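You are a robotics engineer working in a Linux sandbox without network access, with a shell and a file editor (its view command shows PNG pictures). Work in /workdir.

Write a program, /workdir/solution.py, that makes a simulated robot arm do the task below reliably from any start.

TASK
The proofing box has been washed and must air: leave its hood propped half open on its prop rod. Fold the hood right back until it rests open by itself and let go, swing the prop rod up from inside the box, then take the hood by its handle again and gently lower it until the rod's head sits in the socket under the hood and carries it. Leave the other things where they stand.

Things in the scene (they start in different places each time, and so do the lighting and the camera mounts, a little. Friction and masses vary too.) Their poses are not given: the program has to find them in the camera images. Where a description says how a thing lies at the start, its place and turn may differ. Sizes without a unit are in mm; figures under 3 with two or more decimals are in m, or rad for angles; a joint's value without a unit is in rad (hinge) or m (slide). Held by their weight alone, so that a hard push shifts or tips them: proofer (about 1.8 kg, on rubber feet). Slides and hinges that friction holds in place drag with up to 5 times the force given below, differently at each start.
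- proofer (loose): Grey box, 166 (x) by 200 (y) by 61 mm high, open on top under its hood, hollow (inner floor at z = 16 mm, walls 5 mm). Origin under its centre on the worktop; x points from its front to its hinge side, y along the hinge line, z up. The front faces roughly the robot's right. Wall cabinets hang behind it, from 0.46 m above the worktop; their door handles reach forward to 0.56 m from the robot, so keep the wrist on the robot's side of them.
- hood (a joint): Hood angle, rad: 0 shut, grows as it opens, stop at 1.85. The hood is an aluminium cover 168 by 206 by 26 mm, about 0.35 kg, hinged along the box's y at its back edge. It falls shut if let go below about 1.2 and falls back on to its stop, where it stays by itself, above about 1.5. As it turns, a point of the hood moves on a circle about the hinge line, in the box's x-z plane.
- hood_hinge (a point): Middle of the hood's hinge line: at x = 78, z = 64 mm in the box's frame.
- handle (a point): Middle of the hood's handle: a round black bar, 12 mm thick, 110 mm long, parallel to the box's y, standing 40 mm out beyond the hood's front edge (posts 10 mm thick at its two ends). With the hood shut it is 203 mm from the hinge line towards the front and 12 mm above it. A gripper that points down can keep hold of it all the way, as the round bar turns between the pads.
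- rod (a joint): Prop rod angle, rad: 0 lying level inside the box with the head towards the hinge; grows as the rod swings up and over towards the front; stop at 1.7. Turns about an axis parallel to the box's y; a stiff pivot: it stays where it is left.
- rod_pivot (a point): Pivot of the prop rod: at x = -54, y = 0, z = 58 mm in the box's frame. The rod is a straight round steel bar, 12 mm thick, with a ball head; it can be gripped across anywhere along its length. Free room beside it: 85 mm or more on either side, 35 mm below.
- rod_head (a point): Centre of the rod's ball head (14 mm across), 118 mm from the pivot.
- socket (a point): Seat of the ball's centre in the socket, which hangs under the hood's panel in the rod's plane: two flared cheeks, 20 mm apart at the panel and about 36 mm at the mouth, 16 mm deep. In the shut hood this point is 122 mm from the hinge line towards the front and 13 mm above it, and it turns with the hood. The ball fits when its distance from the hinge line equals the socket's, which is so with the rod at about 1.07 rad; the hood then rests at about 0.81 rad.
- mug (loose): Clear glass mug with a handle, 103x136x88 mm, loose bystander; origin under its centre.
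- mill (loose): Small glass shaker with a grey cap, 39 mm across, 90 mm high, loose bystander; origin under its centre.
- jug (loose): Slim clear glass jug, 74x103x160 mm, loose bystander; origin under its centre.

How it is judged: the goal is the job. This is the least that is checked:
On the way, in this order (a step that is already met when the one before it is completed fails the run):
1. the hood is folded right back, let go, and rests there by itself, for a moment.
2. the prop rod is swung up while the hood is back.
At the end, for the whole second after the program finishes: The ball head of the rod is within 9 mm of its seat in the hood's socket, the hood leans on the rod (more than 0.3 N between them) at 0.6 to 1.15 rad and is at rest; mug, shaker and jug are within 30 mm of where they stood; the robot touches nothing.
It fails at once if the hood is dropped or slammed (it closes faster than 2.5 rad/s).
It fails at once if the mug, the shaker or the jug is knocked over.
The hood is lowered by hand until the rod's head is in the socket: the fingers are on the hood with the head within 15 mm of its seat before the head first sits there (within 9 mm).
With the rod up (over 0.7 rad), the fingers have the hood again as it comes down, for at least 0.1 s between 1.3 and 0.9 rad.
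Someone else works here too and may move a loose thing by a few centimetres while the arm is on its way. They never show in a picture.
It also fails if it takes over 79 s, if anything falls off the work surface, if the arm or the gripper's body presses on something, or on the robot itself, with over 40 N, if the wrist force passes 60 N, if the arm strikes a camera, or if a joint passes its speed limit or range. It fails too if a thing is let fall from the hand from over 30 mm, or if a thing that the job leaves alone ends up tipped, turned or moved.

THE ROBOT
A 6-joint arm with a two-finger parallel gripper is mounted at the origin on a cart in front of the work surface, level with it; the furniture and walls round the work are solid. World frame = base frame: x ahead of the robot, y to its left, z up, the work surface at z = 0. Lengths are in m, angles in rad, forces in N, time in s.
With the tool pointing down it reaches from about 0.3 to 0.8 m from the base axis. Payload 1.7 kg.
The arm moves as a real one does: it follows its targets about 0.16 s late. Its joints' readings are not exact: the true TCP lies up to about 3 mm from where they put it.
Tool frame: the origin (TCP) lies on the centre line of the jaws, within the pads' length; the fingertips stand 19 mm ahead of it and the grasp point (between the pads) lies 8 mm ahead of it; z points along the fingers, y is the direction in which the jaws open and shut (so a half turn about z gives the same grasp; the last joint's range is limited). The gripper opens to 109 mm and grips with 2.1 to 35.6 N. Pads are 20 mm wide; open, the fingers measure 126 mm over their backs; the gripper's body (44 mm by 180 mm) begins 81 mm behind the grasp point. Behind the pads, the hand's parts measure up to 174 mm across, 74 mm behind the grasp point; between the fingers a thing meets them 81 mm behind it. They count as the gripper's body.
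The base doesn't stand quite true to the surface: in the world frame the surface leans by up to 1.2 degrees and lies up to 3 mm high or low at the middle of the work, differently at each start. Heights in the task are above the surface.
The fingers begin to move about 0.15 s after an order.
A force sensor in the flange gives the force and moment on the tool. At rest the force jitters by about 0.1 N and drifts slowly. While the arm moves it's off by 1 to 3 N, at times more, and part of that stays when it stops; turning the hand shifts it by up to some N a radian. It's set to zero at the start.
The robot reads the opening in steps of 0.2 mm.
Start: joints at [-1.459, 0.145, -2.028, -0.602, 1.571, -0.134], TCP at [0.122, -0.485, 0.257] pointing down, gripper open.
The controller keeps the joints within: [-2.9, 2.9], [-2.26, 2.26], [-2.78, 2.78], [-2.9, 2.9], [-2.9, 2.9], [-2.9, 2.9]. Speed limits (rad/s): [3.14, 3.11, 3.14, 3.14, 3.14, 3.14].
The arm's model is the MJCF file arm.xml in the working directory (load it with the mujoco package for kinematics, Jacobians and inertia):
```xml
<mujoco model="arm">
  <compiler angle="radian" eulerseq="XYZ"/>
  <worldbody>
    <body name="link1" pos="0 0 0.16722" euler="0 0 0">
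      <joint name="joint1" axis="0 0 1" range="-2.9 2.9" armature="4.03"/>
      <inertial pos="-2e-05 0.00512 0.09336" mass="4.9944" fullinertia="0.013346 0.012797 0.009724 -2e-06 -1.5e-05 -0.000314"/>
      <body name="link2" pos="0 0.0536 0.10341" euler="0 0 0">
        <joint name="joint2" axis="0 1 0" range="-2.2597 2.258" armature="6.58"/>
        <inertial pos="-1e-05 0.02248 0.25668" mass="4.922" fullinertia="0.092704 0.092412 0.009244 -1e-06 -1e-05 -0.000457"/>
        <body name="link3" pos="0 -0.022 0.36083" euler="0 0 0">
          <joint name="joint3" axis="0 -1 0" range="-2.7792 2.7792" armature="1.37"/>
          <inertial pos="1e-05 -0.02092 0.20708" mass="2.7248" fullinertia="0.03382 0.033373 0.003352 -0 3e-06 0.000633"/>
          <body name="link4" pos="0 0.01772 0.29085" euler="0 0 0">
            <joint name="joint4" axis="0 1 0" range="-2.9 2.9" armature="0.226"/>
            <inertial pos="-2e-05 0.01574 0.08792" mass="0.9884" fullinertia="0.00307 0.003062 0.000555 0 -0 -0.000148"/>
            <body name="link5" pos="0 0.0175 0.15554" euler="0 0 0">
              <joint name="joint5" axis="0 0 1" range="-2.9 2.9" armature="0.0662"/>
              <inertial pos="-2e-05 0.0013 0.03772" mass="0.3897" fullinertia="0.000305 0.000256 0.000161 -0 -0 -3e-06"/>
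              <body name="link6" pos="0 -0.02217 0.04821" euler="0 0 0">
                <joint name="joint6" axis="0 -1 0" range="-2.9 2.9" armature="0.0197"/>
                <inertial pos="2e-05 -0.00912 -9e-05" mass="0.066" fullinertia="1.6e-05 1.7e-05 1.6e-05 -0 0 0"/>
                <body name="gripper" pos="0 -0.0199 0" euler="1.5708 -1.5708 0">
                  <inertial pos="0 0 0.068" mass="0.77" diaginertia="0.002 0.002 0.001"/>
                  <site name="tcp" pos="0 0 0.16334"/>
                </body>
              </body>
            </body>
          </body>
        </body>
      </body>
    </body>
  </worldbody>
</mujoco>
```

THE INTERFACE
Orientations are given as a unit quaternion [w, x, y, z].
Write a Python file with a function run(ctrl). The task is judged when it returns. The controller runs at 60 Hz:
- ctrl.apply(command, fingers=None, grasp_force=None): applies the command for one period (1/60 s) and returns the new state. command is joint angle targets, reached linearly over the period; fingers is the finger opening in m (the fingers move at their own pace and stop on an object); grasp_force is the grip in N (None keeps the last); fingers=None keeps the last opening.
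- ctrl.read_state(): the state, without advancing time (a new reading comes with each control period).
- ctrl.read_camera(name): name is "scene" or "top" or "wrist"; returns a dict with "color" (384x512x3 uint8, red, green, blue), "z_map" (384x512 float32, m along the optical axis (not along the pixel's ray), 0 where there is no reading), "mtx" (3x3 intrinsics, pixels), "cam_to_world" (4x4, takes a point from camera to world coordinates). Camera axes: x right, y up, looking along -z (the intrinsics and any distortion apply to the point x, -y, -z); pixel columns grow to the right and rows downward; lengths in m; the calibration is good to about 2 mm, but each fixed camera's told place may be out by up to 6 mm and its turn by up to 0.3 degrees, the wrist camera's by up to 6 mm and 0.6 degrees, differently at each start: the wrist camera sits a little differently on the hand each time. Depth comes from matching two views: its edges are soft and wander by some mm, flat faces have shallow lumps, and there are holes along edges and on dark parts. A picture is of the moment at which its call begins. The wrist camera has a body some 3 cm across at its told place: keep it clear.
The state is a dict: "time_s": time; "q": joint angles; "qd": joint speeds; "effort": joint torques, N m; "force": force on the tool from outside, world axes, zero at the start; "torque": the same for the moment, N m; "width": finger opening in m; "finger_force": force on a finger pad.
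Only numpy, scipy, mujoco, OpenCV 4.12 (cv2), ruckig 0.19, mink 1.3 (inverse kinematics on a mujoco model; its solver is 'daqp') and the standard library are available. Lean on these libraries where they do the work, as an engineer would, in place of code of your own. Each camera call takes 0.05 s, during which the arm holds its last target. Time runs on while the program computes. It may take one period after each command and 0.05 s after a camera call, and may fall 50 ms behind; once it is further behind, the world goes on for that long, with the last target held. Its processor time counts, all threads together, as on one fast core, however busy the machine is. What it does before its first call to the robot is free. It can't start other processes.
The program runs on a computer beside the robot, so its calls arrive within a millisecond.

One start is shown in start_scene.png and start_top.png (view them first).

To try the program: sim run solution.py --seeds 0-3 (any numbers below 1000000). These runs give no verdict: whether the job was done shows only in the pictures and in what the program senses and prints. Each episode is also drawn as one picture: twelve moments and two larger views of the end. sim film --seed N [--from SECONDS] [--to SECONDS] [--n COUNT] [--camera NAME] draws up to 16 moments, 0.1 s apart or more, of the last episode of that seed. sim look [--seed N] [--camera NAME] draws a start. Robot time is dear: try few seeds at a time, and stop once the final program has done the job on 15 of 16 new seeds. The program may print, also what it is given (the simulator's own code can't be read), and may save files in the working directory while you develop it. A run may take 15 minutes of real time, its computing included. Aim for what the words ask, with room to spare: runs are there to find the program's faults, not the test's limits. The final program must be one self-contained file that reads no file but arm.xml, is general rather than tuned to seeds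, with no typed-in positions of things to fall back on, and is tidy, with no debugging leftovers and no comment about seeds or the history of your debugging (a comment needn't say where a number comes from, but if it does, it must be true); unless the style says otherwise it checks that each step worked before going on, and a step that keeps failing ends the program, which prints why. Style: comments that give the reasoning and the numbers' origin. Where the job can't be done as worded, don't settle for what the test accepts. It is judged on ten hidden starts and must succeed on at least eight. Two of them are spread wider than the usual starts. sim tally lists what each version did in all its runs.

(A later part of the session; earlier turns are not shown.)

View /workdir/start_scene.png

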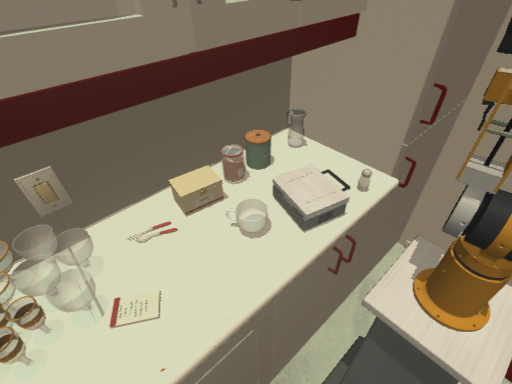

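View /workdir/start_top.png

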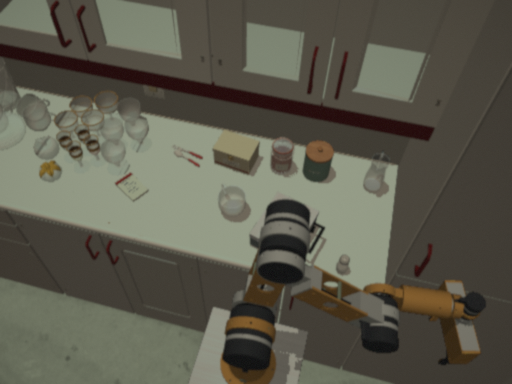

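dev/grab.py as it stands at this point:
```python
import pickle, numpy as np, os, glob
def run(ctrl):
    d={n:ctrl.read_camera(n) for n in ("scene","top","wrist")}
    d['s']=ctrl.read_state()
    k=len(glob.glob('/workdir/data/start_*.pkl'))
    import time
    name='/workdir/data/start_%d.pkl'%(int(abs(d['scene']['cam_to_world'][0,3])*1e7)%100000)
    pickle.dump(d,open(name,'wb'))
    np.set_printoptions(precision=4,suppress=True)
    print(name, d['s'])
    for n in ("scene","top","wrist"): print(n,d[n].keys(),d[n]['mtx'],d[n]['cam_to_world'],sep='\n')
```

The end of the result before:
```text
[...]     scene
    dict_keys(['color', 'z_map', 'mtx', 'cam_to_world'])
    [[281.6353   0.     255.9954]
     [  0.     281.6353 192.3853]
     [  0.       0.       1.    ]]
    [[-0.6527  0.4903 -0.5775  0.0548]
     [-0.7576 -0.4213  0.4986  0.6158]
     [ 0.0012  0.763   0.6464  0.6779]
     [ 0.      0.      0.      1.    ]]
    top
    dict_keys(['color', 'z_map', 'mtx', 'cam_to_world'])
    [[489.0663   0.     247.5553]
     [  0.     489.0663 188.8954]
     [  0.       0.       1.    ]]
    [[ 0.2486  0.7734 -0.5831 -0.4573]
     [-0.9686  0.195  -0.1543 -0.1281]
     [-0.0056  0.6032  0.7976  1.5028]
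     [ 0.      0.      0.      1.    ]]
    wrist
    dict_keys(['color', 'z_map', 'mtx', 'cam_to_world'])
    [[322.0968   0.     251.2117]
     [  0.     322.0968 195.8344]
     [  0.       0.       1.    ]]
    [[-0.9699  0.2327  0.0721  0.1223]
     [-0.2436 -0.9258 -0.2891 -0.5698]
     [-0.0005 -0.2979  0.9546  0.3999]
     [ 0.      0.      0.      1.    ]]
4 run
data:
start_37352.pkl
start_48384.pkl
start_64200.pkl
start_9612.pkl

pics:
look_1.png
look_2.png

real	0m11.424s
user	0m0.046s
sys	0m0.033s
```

```bash
cd /workdir; cat > dev/common.py <<'E'
import numpy as np, cv2, pickle, glob
np.set_printoptions(precision=4,suppress=True,linewidth=160)
def cloud(c):
    z=c['z_map'];K=c['mtx'];T=c['cam_to_world']
    v,u=np.mgrid[:z.shape[0],:z.shape[1]]
    P=np.stack([(u-K[0,2])/K[0,0]*z,-(v-K[1,2])/K[1,1]*z,-z],-1)
    return P@T[:3,:3].T+T[:3,3], z>0
def ortho(c,x0=0.2,x1=1.0,y0=-.5,y1=.5,s=600,zmax=.2):
    P,ok=cloud(c); ok&=(P[...,2]<.3)&(P[...,2]>-.05)
    p=P[ok];col=c['color'][ok];o=np.argsort(p[:,2]);p=p[o];col=col[o]
    H=int((x1-x0)*s);W=int((y1-y0)*s)
    A=np.zeros((H,W,3),np.uint8);B=A.copy()
    r=((x1-p[:,0])*s).astype(int);q=((y1-p[:,1])*s).astype(int)
    h=cv2.applyColorMap(np.clip((p[:,2]+.02)/zmax*255,0,255).astype(np.uint8)[:,None],cv2.COLORMAP_TURBO)[:,0]
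    for i in range(len(r)):
        cv2.circle(A,(q[i],r[i]),1,[int(k) for k in col[i][::-1]],-1);cv2.circle(B,(q[i],r[i]),1,[int(k) for k in h[i]],-1)
    for im in (A,B):
        for x in np.arange(x0,x1,.1): cv2.putText(im,'%.1f'%x,(0,int((x1-x)*s)),0,.4,(255,255,255))
        for y in np.arange(y0,y1,.1): cv2.putText(im,'|%.1f'%y,(int((y1-y)*s),10),0,.4,(255,255,255))
    return np.hstack([A,B])
E
cat > dev/v.py <<'E'
from common import *
ims=[]
for f in sorted(glob.glob('/workdir/data/start_*')):
    d=pickle.load(open(f,'rb'));ims.append(ortho(d['scene']))
cv2.imwrite('/workdir/pics/o.png',np.vstack(ims[:3]))
import mujoco
m=mujoco.MjModel.from_xml_path('/workdir/arm.xml');D=mujoco.MjData(m);D.qpos[:]=d['s']['q'];mujoco.mj_forward(m,D)
T=np.eye(4);T[:3,:3]=D.site_xmat[0].reshape(3,3);T[:3,3]=D.site_xpos[0]
print(T);print(np.linalg.inv(T)@d['wrist']['cam_to_world']);print(D.xpos)
E
cd dev; python v.py; python -c "import matplotlib"
```

View /workdir/pics/o.png

```text
[[ 0.2433 -0.9699 -0.0002  0.1216]
 [-0.9699 -0.2433  0.002  -0.4846]
 [-0.0019 -0.0003 -1.      0.2567]
 [ 0.      0.      0.      1.    ]]
[[ 0.0003  0.9552  0.296   0.0826]
 [ 1.     -0.0004  0.0001  0.0201]
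 [ 0.0002  0.296  -0.9552 -0.1434]
 [ 0.      0.      0.      1.    ]]
[[ 0.      0.      0.    ]
 [ 0.      0.      0.1672]
 [ 0.0533  0.006   0.2706]
 [ 0.0372 -0.0485  0.6276]
 [ 0.0816 -0.2844  0.4625]
 [ 0.1163 -0.4371  0.4622]
 [ 0.1217 -0.4849  0.4399]
 [ 0.1217 -0.4849  0.42  ]]
Traceback (most recent call last):
  File "<string>", line 1, in <module>
    import matplotlib
ModuleNotFoundError: No module named 'matplotlib'
```

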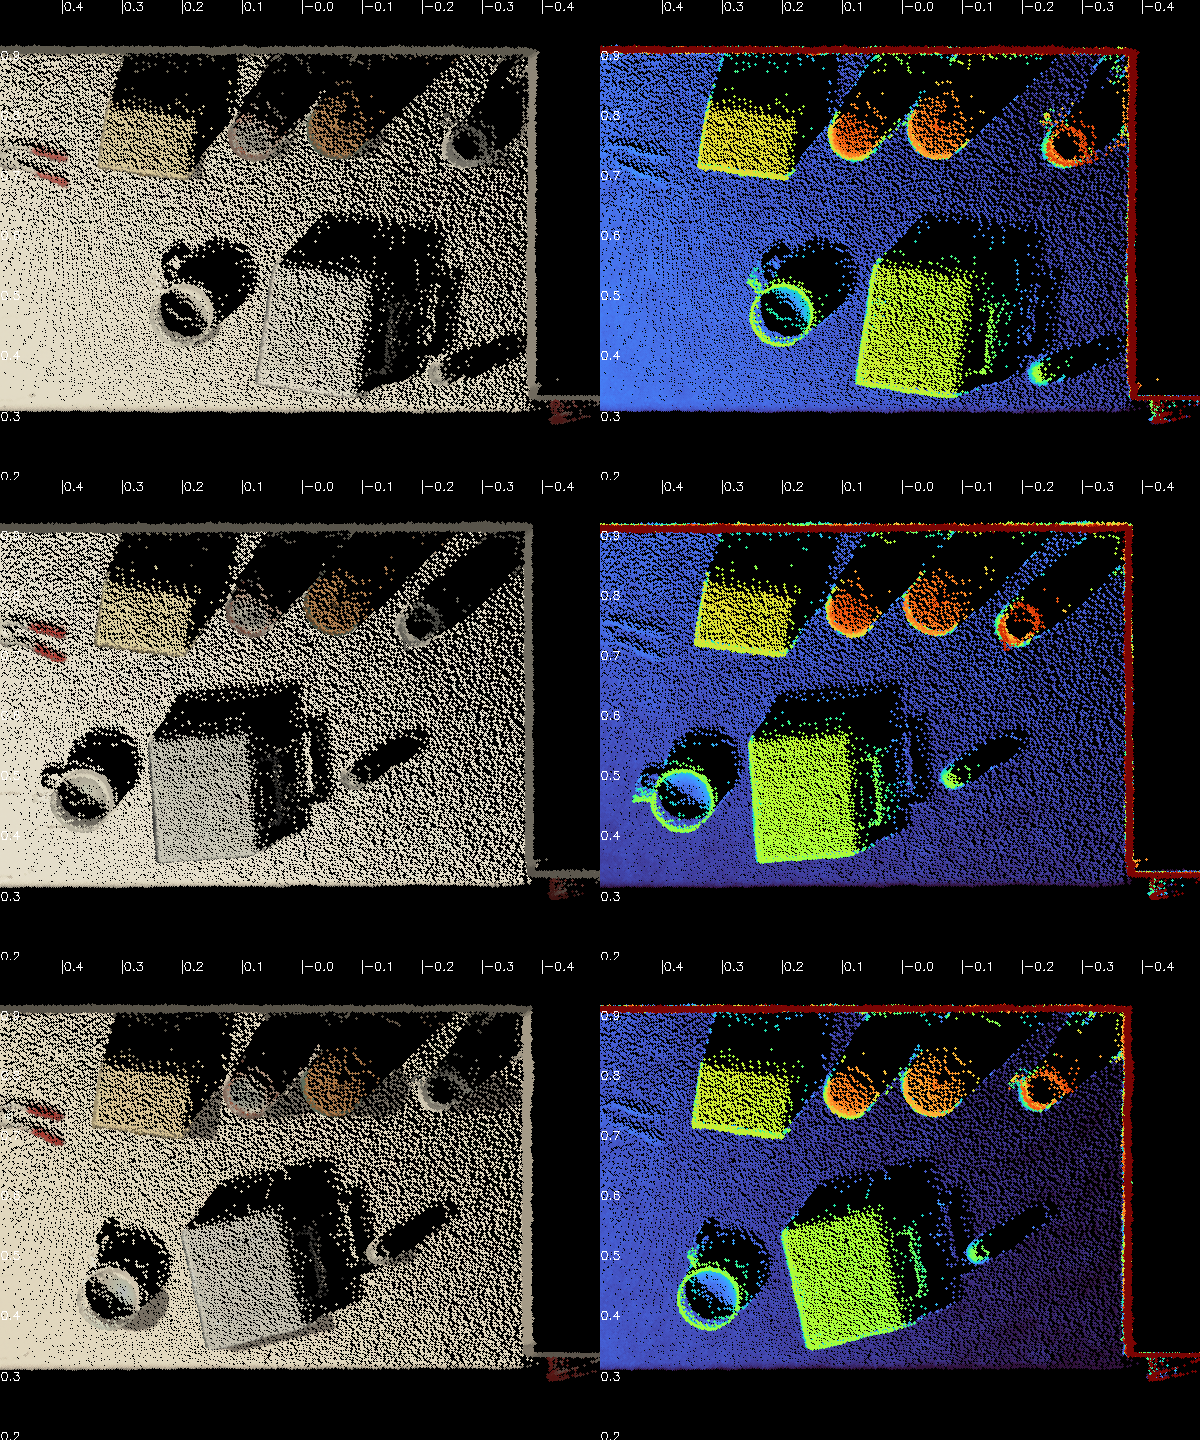

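```bash
cd /workdir/dev; cat > v.py <<'E'
from common import *
rows=[]
for f in sorted(glob.glob('/workdir/data/start_*'))[:2]:
    d=pickle.load(open(f,'rb'))
    A=np.full((600,700,3),255,np.uint8);B=np.full((600,900,3),255,np.uint8)
    for n in ('scene','top'):
        P,ok=cloud(d[n]);p=P[ok];c=d[n]['color'][ok][:,::-1]
        m=(p[:,1]>-.35)&(p[:,1]<.5)&(p[:,0]>-.1)&(p[:,0]<1.05)&(p[:,2]>-.1)&(p[:,2]<.89)
        A[((.9-p[m,2])*600).astype(int).clip(0,599),((p[m,0]+.1)*600).astype(int)]=c[m]
        m=(p[:,1]>-.74)&(p[:,1]<.74)&(p[:,0]>-.1)&(p[:,0]<.89)&(p[:,2]>.2)&(p[:,2]<.7)
        B[((.9-p[m,0])*600).astype(int).clip(0,599),((.75-p[m,1])*600).astype(int)]=c[m]
    for x in np.arange(0,1,.1):
        cv2.line(A,(int((x+.1)*600),0),(int((x+.1)*600),599),(255,200,200));cv2.line(A,(0,int((.9-x)*600)),(699,int((.9-x)*600)),(255,200,200))
        cv2.putText(A,'%.1f'%x,(int((x+.1)*600),10),0,.4,(0,0,0));cv2.putText(A,'%.1f'%x,(0,int((.9-x)*600)),0,.4,(0,0,0))
        cv2.putText(B,'%.1f_'%x,(0,int((.9-x)*600)),0,.4,(0,0,0))
    for y in np.arange(-.7,.7,.1): cv2.putText(B,'|%.1f'%y,(int((.75-y)*600),10),0,.4,(0,0,0))
    rows.append(np.hstack([A,B]))
cv2.imwrite('/workdir/pics/o.png',np.vstack(rows))
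E
python v.py
```

View /workdir/pics/o.png

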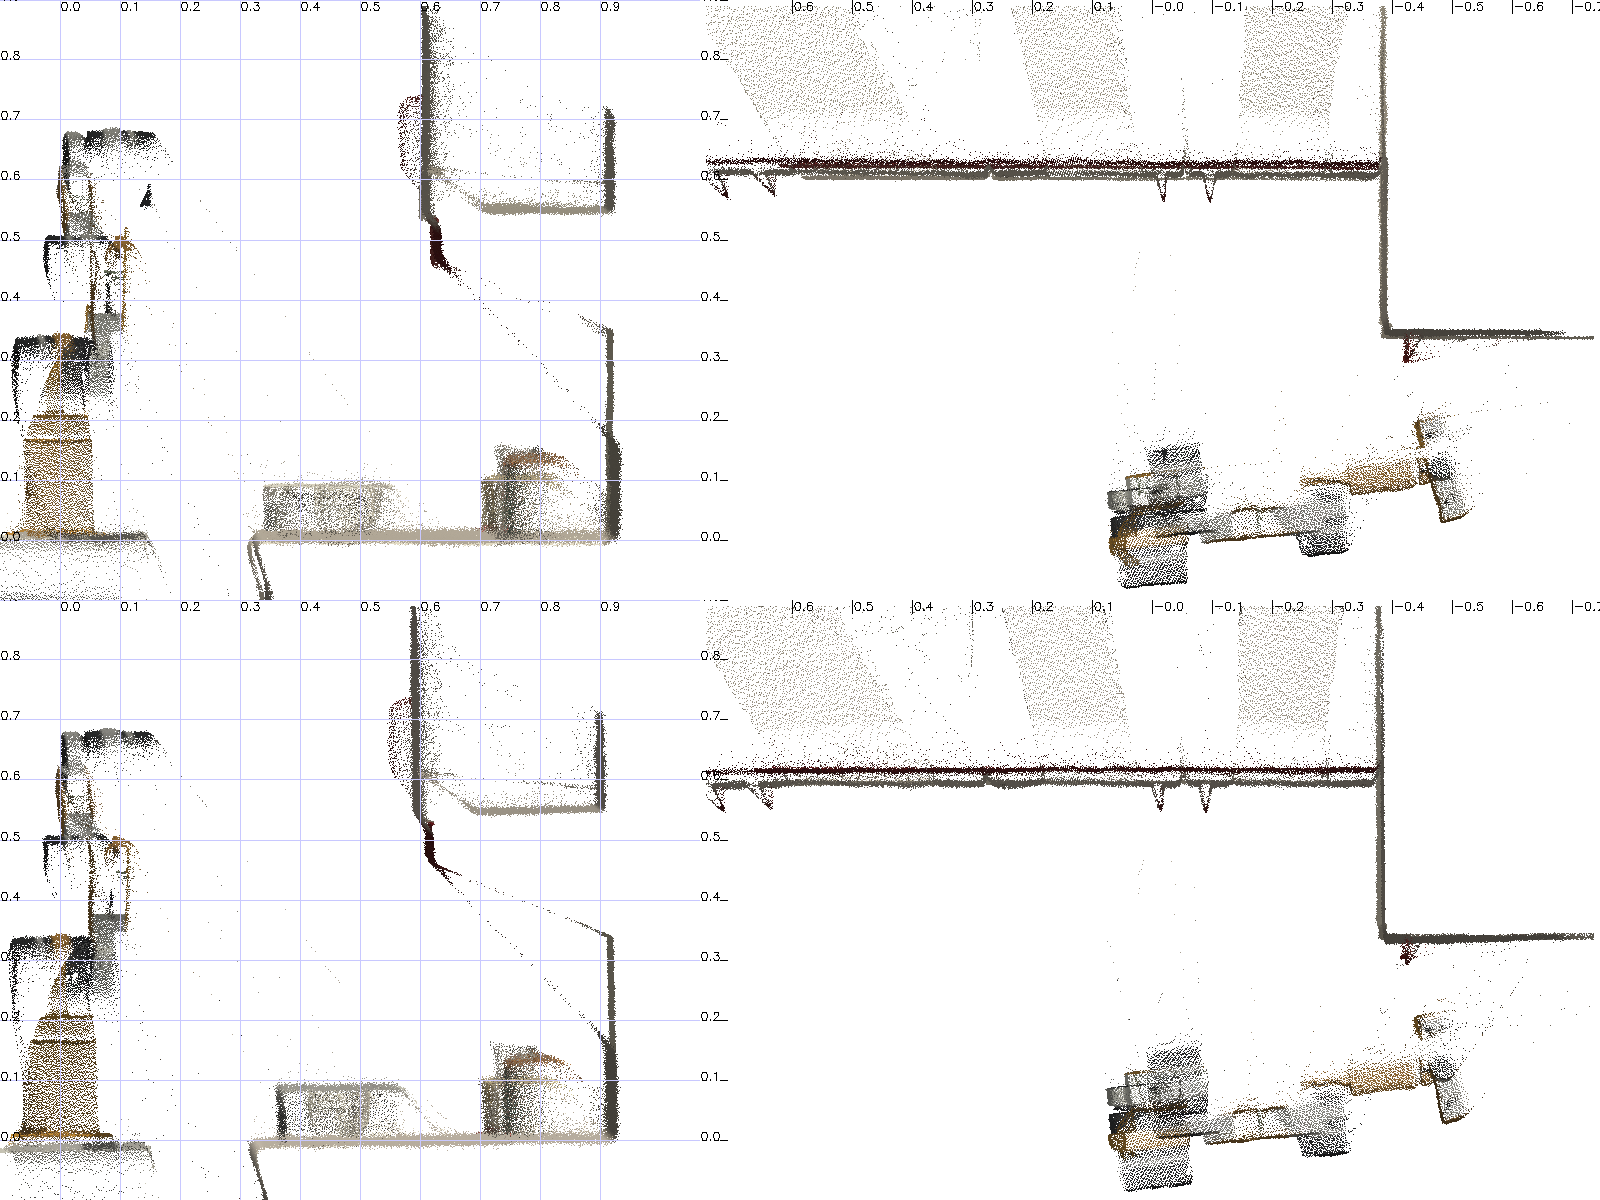

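```bash
cd /workdir/dev; cat > base.py <<'E'
import cv2, mink, mujoco, numpy as np, ruckig
from scipy.spatial.transform import Rotation
DT=1/60
def pose(R=np.eye(3),p=(0,0,0)):
    T=np.eye(4);T[:3,:3]=R;T[:3,3]=p;return T
def rot(ax,a): return Rotation.from_euler(ax,a).as_matrix()
def tf(T,p): return np.asarray(p)@T[:3,:3].T+T[:3,3]
def profile(a,b,v,acc):
    a,b=np.atleast_1d(a),np.atleast_1d(b);n=len(a)
    i=ruckig.InputParameter(n);i.current_position=list(a);i.target_position=list(b)
    i.max_velocity=[v]*n;i.max_acceleration=[acc]*n;i.max_jerk=[8*acc]*n
    i.synchronization=ruckig.Synchronization.Phase
    t=ruckig.Trajectory(n);ruckig.Ruckig(n).calculate(i,t)
    for k in range(1,int(np.ceil(t.duration/DT))+1): yield np.array(t.at_time(min(k*DT,t.duration))[0])
class Arm:
    def __init__(s,ctrl):
        s.ctrl=ctrl;s.m=mujoco.MjModel.from_xml_path('arm.xml');s.cfg=mink.Configuration(s.m)
        s.task=mink.FrameTask('tcp','site',1.0,0.3,lm_damping=1e-3);s.lim=[mink.ConfigurationLimit(s.m)]
        s.st=ctrl.read_state();s.q=np.array(s.st['q']);s.log=[]
    def fk(s,q):
        s.cfg.update(q);return s.cfg.get_transform_frame_to_world('tcp','site').as_matrix()
    def ik(s,T,q):
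        s.cfg.update(q);s.task.set_target(mink.SE3.from_matrix(T))
        for _ in range(50):
            if np.abs(s.task.compute_error(s.cfg)).max()<5e-5: return s.cfg.q.copy()
            s.cfg.integrate_inplace(mink.solve_ik(s.cfg,[s.task],1.0,'daqp',1e-6,limits=s.lim),1.0)
        raise RuntimeError('ik')
    def step(s,q=None,**k):
        if q is not None:s.q=q
        s.st=s.ctrl.apply(s.q,**k);s.log.append((s.st,s.q.copy()))
    def wait(s,t,**k):
        for _ in range(round(t/DT)):s.step(**k)
    def line(s,T,v=.3,acc=.8):
        A=s.fk(s.q);w=Rotation.from_matrix(T[:3,:3]@A[:3,:3].T).as_rotvec();d=T[:3,3]-A[:3,3]
        L=max(np.linalg.norm(d),.2*np.linalg.norm(w),1e-6)
        for u in profile(0.,L,v,acc):
            u=u[0]/L;s.step(s.ik(pose(Rotation.from_rotvec(w*u).as_matrix()@A[:3,:3],A[:3,3]+u*d),s.q))
    def joint(s,q,v=1.2,acc=2.):
        for x in profile(s.q,q,v,acc): s.step(x)
def cloud(c,k=1):
    z=c['z_map'][::k,::k];K=c['mtx'];T=c['cam_to_world']
    v,u=np.mgrid[:384:k,:512:k]
    P=np.stack([(u-K[0,2])/K[0,0]*z,-(v-K[1,2])/K[1,1]*z,-z],-1)
    return tf(T,P[z>0])
def table(p):
    p=p[(p[:,0]>.33)&(p[:,0]<.85)&(np.abs(p[:,1]-.1)<.45)];A=np.c_[p[:,:2],np.ones(len(p))];c=np.zeros(3)
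    for tol in (.025,.012,.006,.004):
        m=np.abs(p[:,2]-A@c)<tol;c=np.linalg.lstsq(A[m],p[m,2],rcond=None)[0]
    n=np.array([-c[0],-c[1],1]);n/=np.linalg.norm(n)
    return pose(Rotation.align_vectors([n],[[0,0,1]])[0].as_matrix(),(0,0,c[2]))
def coarse(c):
    p=cloud(c);W=table(p[::7]);p=tf(np.linalg.inv(W),p)
    p=p[(np.abs(p[:,2]-.087)<.008)&(p[:,0]>.2)&(p[:,0]<.85)&(np.abs(p[:,1])<.6)]
    s=.004;g=np.zeros((250,300),np.uint8);ij=((p[:,:2]+[0,.6])/s).astype(int);g[ij[:,0],ij[:,1]]=1
    g=cv2.morphologyEx(g,cv2.MORPH_CLOSE,np.ones((3,3)));g=cv2.morphologyEx(g,cv2.MORPH_OPEN,cv2.getStructuringElement(cv2.MORPH_ELLIPSE,(9,9)))
    n,l,st,_=cv2.connectedComponentsWithStats(g);k=1+np.argmax(st[1:,4])
    (cx,cy),(a,b),ang=cv2.minAreaRect(np.argwhere(l==k).astype(np.float32));ang=np.radians(ang)
    if a>b: ang+=np.pi/2
    ang%=np.pi
    print('coarse',(cx+.5)*s,(cy+.5)*s-.6,a*s,b*s,np.degrees(ang))
    return W@pose(rot('z',ang),((cx+.5)*s,(cy+.5)*s-.6,0))
DOWN=np.array([[0,-1,0],[-1,0,0],[0,0,-1.]])
E
cat > g2_tail.py <<'E'
import pickle
def run(ctrl):
    a=Arm(ctrl);out={}
    def snap(n):
        a.wait(.6);out[n]={k:ctrl.read_camera(k) for k in('wrist','scene','top')};out[n]['T']=a.fk(a.st['q']);out[n]['st']=a.st;out[n]['qc']=a.q.copy()
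    c=ctrl.read_camera('scene');out['start']={'scene':c};B=coarse(c);out['B']=B
    T=a.fk(a.q);T[:2,3]*=.34/np.linalg.norm(T[:2,3]);a.line(T)
    q=a.q.copy();q[0]=np.arctan2(B[1,3],B[0,3])-.2;a.joint(q)
    a.line(B@pose(DOWN,(-.04,0.02,.24)));snap('over')
    a.line(B@pose(DOWN@rot('z',-np.pi/2),(-.04,0.0,.24)));snap('over90')
    a.line(B@pose(DOWN,(-.125,0,.15)));a.step(fingers=.05);snap('hover')
    a.step(fingers=.012);a.wait(.6);snap('w12')
    a.step(fingers=.0);a.wait(.6);snap('w0')
    out['log']=a.log
    pickle.dump(out,open('/workdir/data/g2_%d.pkl'%(int(abs(c['cam_to_world'][0,3])*1e7)%100000),'wb'))
E
cat base.py g2_tail.py > g2.py; cd ..; sim run dev/g2.py --seeds 0-1; ls data pics
```

```text
seed 0: ran (13.12 s)
  peaks (forces smoothed over 0.04 s; joint_speed as a share of its limit): {'wrist_N': 0.95, 'joint_speed': 0.47}
  printed:
    coarse 0.45021618652343753 -0.02470269775390621 0.1762357177734375 0.2130610809326172 80.53767395019531
seed 1: ran (13.45 s)
  peaks (forces smoothed over 0.04 s; joint_speed as a share of its limit): {'wrist_N': 0.96, 'joint_speed': 0.47}
  printed:
    coarse 0.4877627868652344 0.07615655517578124 0.21350314331054687 0.1793426513671875 101.59217548370361
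seed 0 drawn, picture: /workdir/pics/film_6_0.png
seed 1 drawn, picture: /workdir/pics/film_6_1.png
2 run
data:
g2_37352.pkl
g2_9612.pkl
start_37352.pkl
start_48384.pkl
start_64200.pkl
start_9612.pkl

pics:
film_6_0.png
film_6_1.png
look_1.png
look_2.png
o.png
```

```bash
cd /workdir/dev; cat > v.py <<'E'
from common import *
d=pickle.load(open('/workdir/data/g2_37352.pkl','rb'))
rows=[]
for n in ('over','over90','hover','w0'):
    c=d[n]['wrist'];P,ok=cloud(c)
    h=cv2.applyColorMap(np.clip((P[...,2]+.02)/.2*255,0,255).astype(np.uint8),cv2.COLORMAP_TURBO);h[~ok]=0
    rows.append(np.hstack([c['color'][...,::-1],h,d[n]['scene']['color'][...,::-1]]))
    print(n,d[n]['st']['q']-d[n]['qc'],d[n]['st']['force'],d[n]['st']['width'],c['z_map'][ok].min())
cv2.imwrite('/workdir/pics/o.png',np.vstack(rows))
E
python v.py
```

View /workdir/pics/o.png

View /workdir/pics/film_6_0.png

```text
over [ 0.0002 -0.0007 -0.0004  0.0004 -0.0001 -0.0002] [-7.3033 -2.3075 -0.1728] 0.108721 0.074418575
over90 [-0.0002 -0.     -0.     -0.0012  0.0002  0.0002] [ -5.3896 -12.2623  -0.1867] 0.108721 0.074802764
hover [ 0.0002 -0.0004  0.0004  0.0003  0.0002 -0.0002] [-7.2909 -2.6206 -0.0171] 0.051019 0.07447807
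w0 [ 0.      0.0004  0.     -0.      0.     -0.    ] [-7.1799 -3.0411  0.2521] 0.0004890000000000001 0.07443498
```

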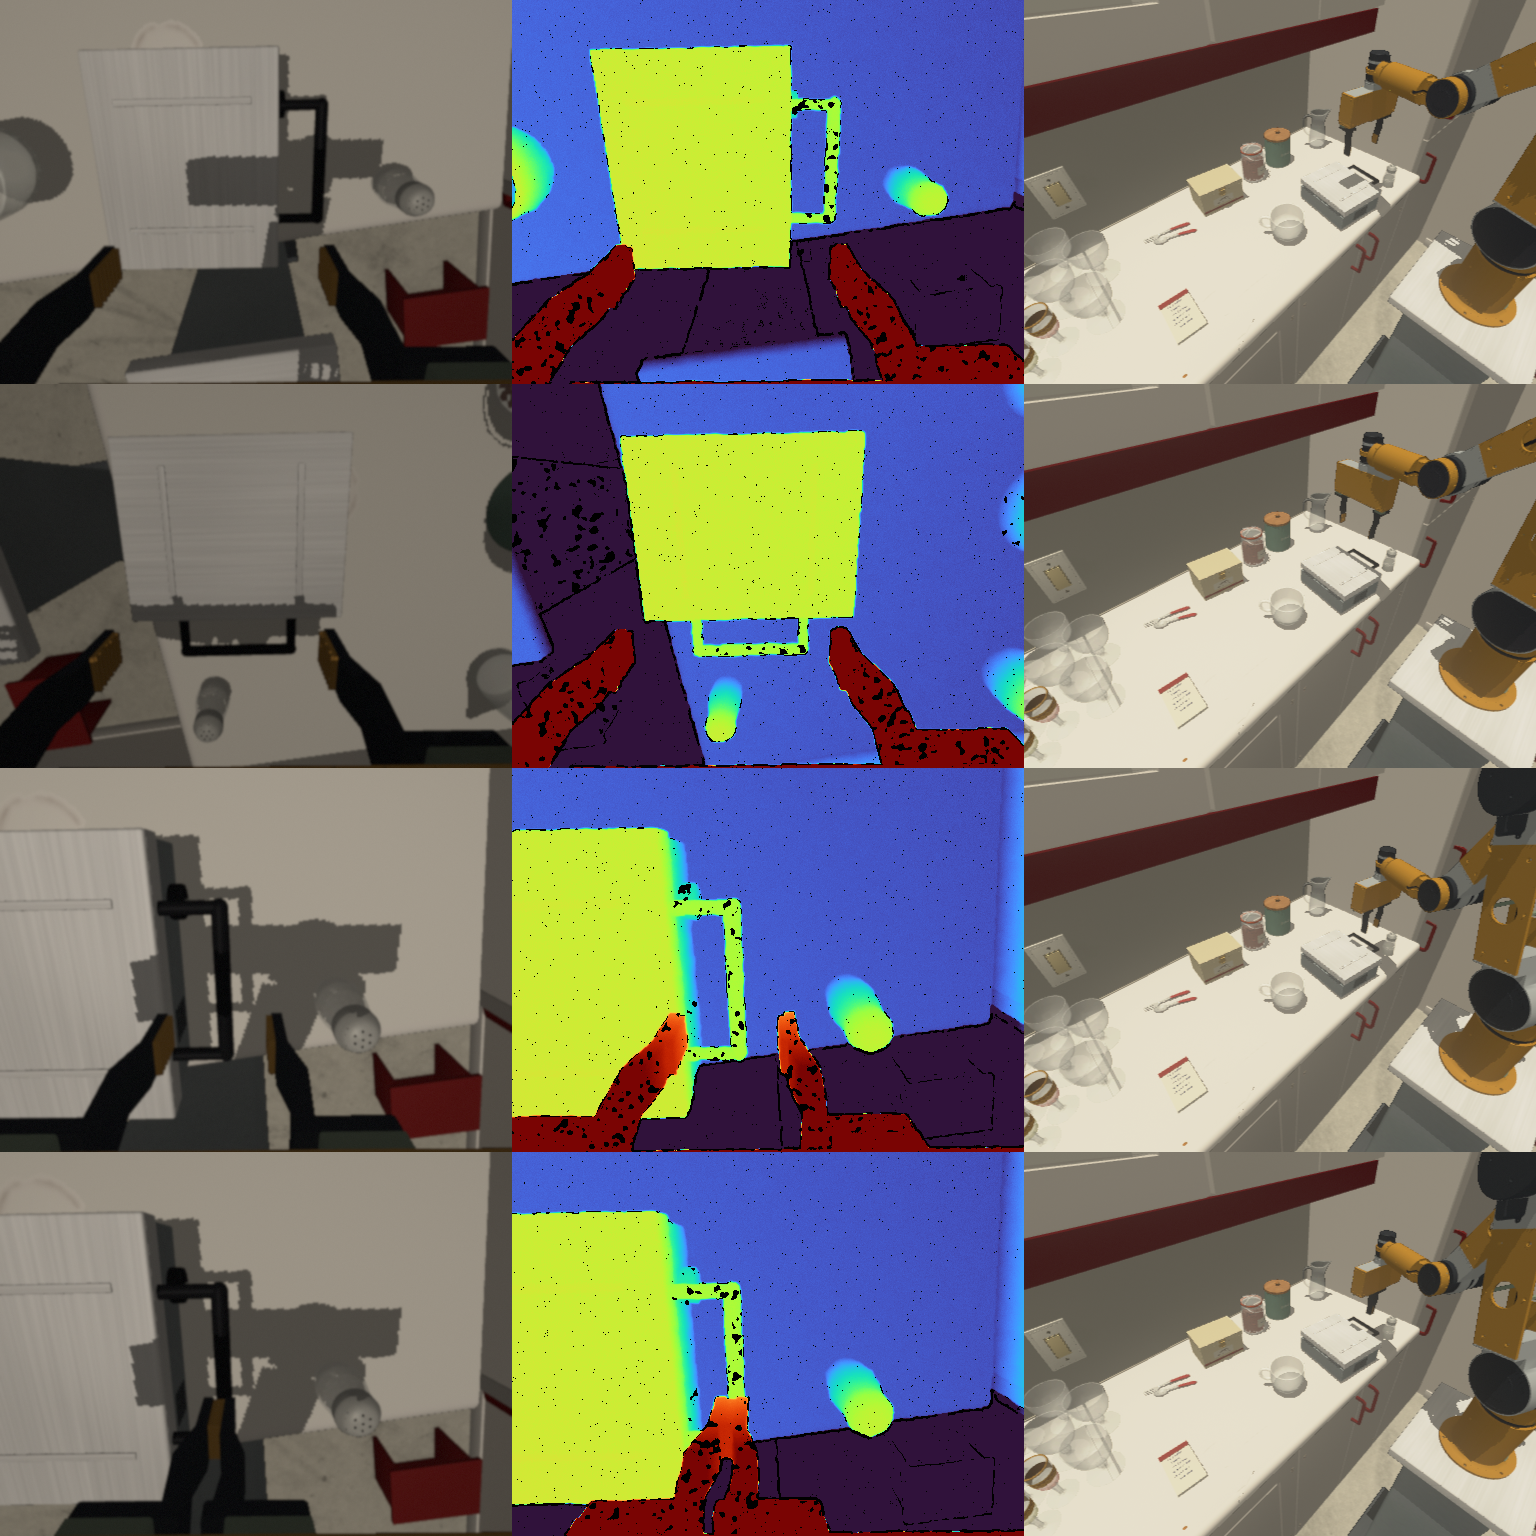

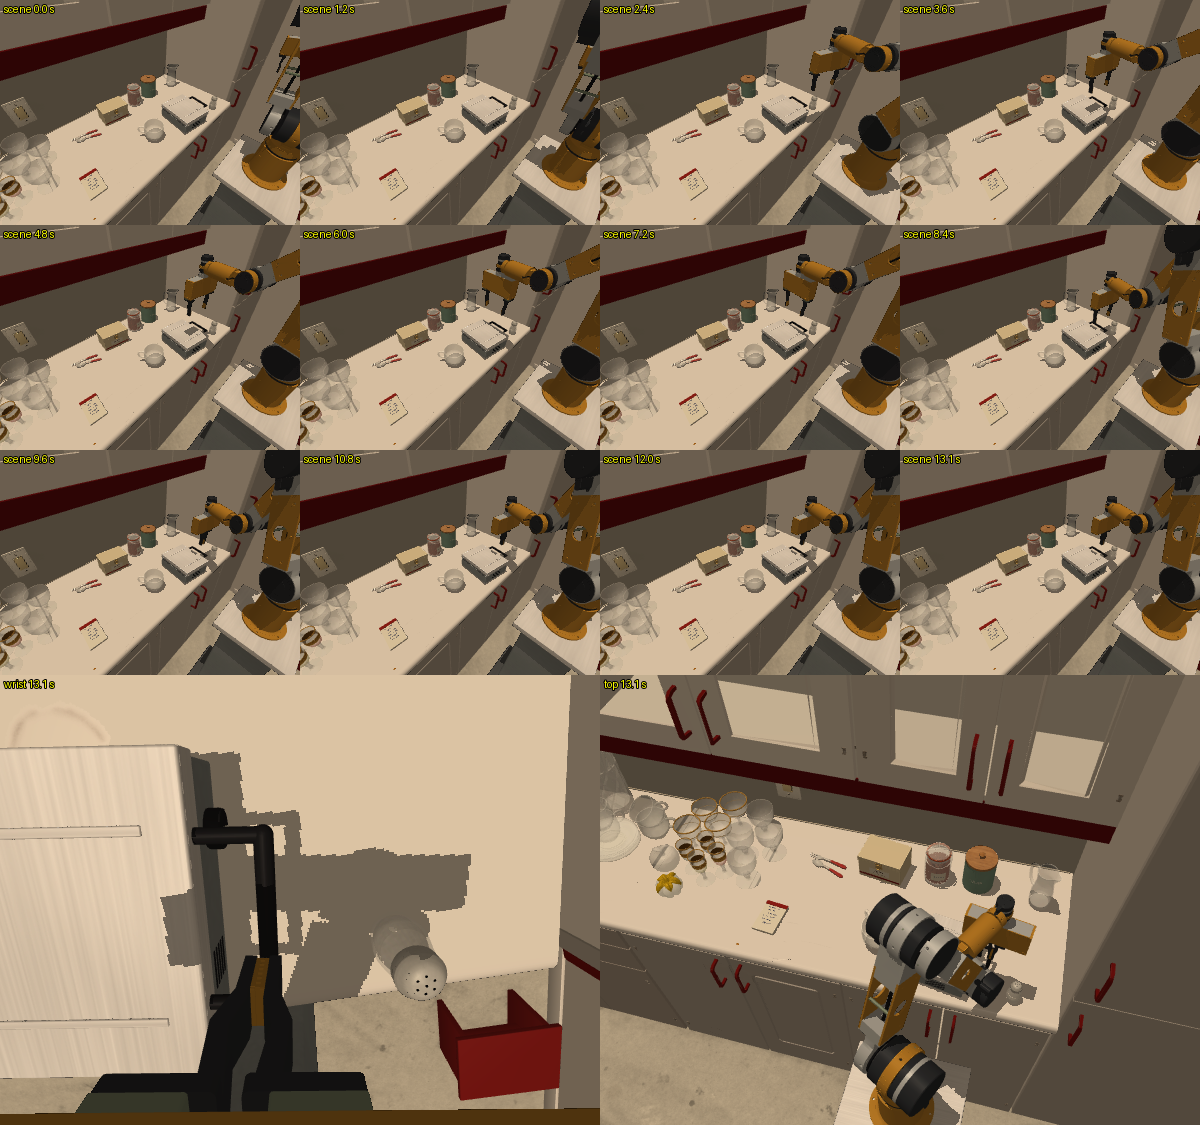

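```bash
cd /workdir/dev; cat >> common.py <<'E'
def tf(T,p): return np.asarray(p)@T[:3,:3].T+T[:3,3]
inv=np.linalg.inv
def plot(sets,ax,lim,s=3000,grid=.02):
    (a0,a1),(b0,b1)=lim;W=int((a1-a0)*s);H=int((b1-b0)*s);im=np.full((H,W,3),255,np.uint8)
    for g in np.arange(np.ceil(a0/grid)*grid,a1,grid):
        x=int((g-a0)*s);cv2.line(im,(x,0),(x,H),(220,220,220));cv2.putText(im,'%d'%round(g*1000),(x,10),0,.35,(0,0,0))
    for g in np.arange(np.ceil(b0/grid)*grid,b1,grid):
        y=int((b1-g)*s);cv2.line(im,(0,y),(W,y),(220,220,220));cv2.putText(im,'%d'%round(g*1000),(0,y),0,.35,(0,0,0))
    cols=[(255,0,0),(0,0,255),(0,160,0),(0,0,0),(200,0,200),(0,180,220)]
    for p,c in zip(sets,cols):
        u=((p[:,ax[0]]-a0)*s).astype(int);v=((b1-p[:,ax[1]])*s).astype(int);m=(u>=0)&(u<W)&(v>=0)&(v<H);im[v[m],u[m]]=c
    return im
def grid(rows):
    rs=[]
    for r in rows:
        H=max(i.shape[0] for i in r);rs.append(np.hstack([np.pad(i,((0,H-i.shape[0]),(0,4),(0,0))) for i in r]))
    W=max(i.shape[1] for i in rs);return np.vstack([np.pad(i,((0,4),(0,W-i.shape[1]),(0,0))) for i in rs])
E
cat > v.py <<'E'
from common import *
rows=[];rows2=[]
for f in sorted(glob.glob('/workdir/data/start_*')):
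    d=pickle.load(open(f,'rb'))
    import base,os;os.chdir('/workdir')
    class C:
        def read_state(s):return d['s']
    T=base.Arm(C()).fk(d['s']['q'])
    P,ok=cloud(d['wrist']);p=tf(inv(T),P[ok]);p=p[p[:,2]<.05]
    q=p[p[:,2]>-.03]
    rows.append([plot([p],(1,2),((-.09,.09),(-.05,.035)),4000,.01),plot([p[p[:,1]>0],p[p[:,1]<0]],(0,2),((-.03,.04),(-.05,.035)),4000,.01),plot([q],(1,0),((-.08,.08),(-.03,.04)),4000,.01)])
cv2.imwrite('/workdir/pics/o.png',grid(rows))
for f in sorted(glob.glob('/workdir/data/g2_*')):
    d=pickle.load(open(f,'rb'));S=[]
    for n in ('over','over90','hover'):
        P,ok=cloud(d[n]['wrist']);p=tf(inv(d['B']),P[ok]);S.append(p[p[:,2]<.11])
    rows2.append([plot([p[p[:,2]>.06] for p in S],(0,1),((-.15,.11),(-.12,.12))),plot([p[abs(p[:,1])<.03] for p in S],(0,2),((-.15,.11),(-.02,.12)))])
cv2.imwrite('/workdir/pics/o2.png',grid(rows2))
E
python v.py
```

View /workdir/pics/o.png

View /workdir/pics/o2.png

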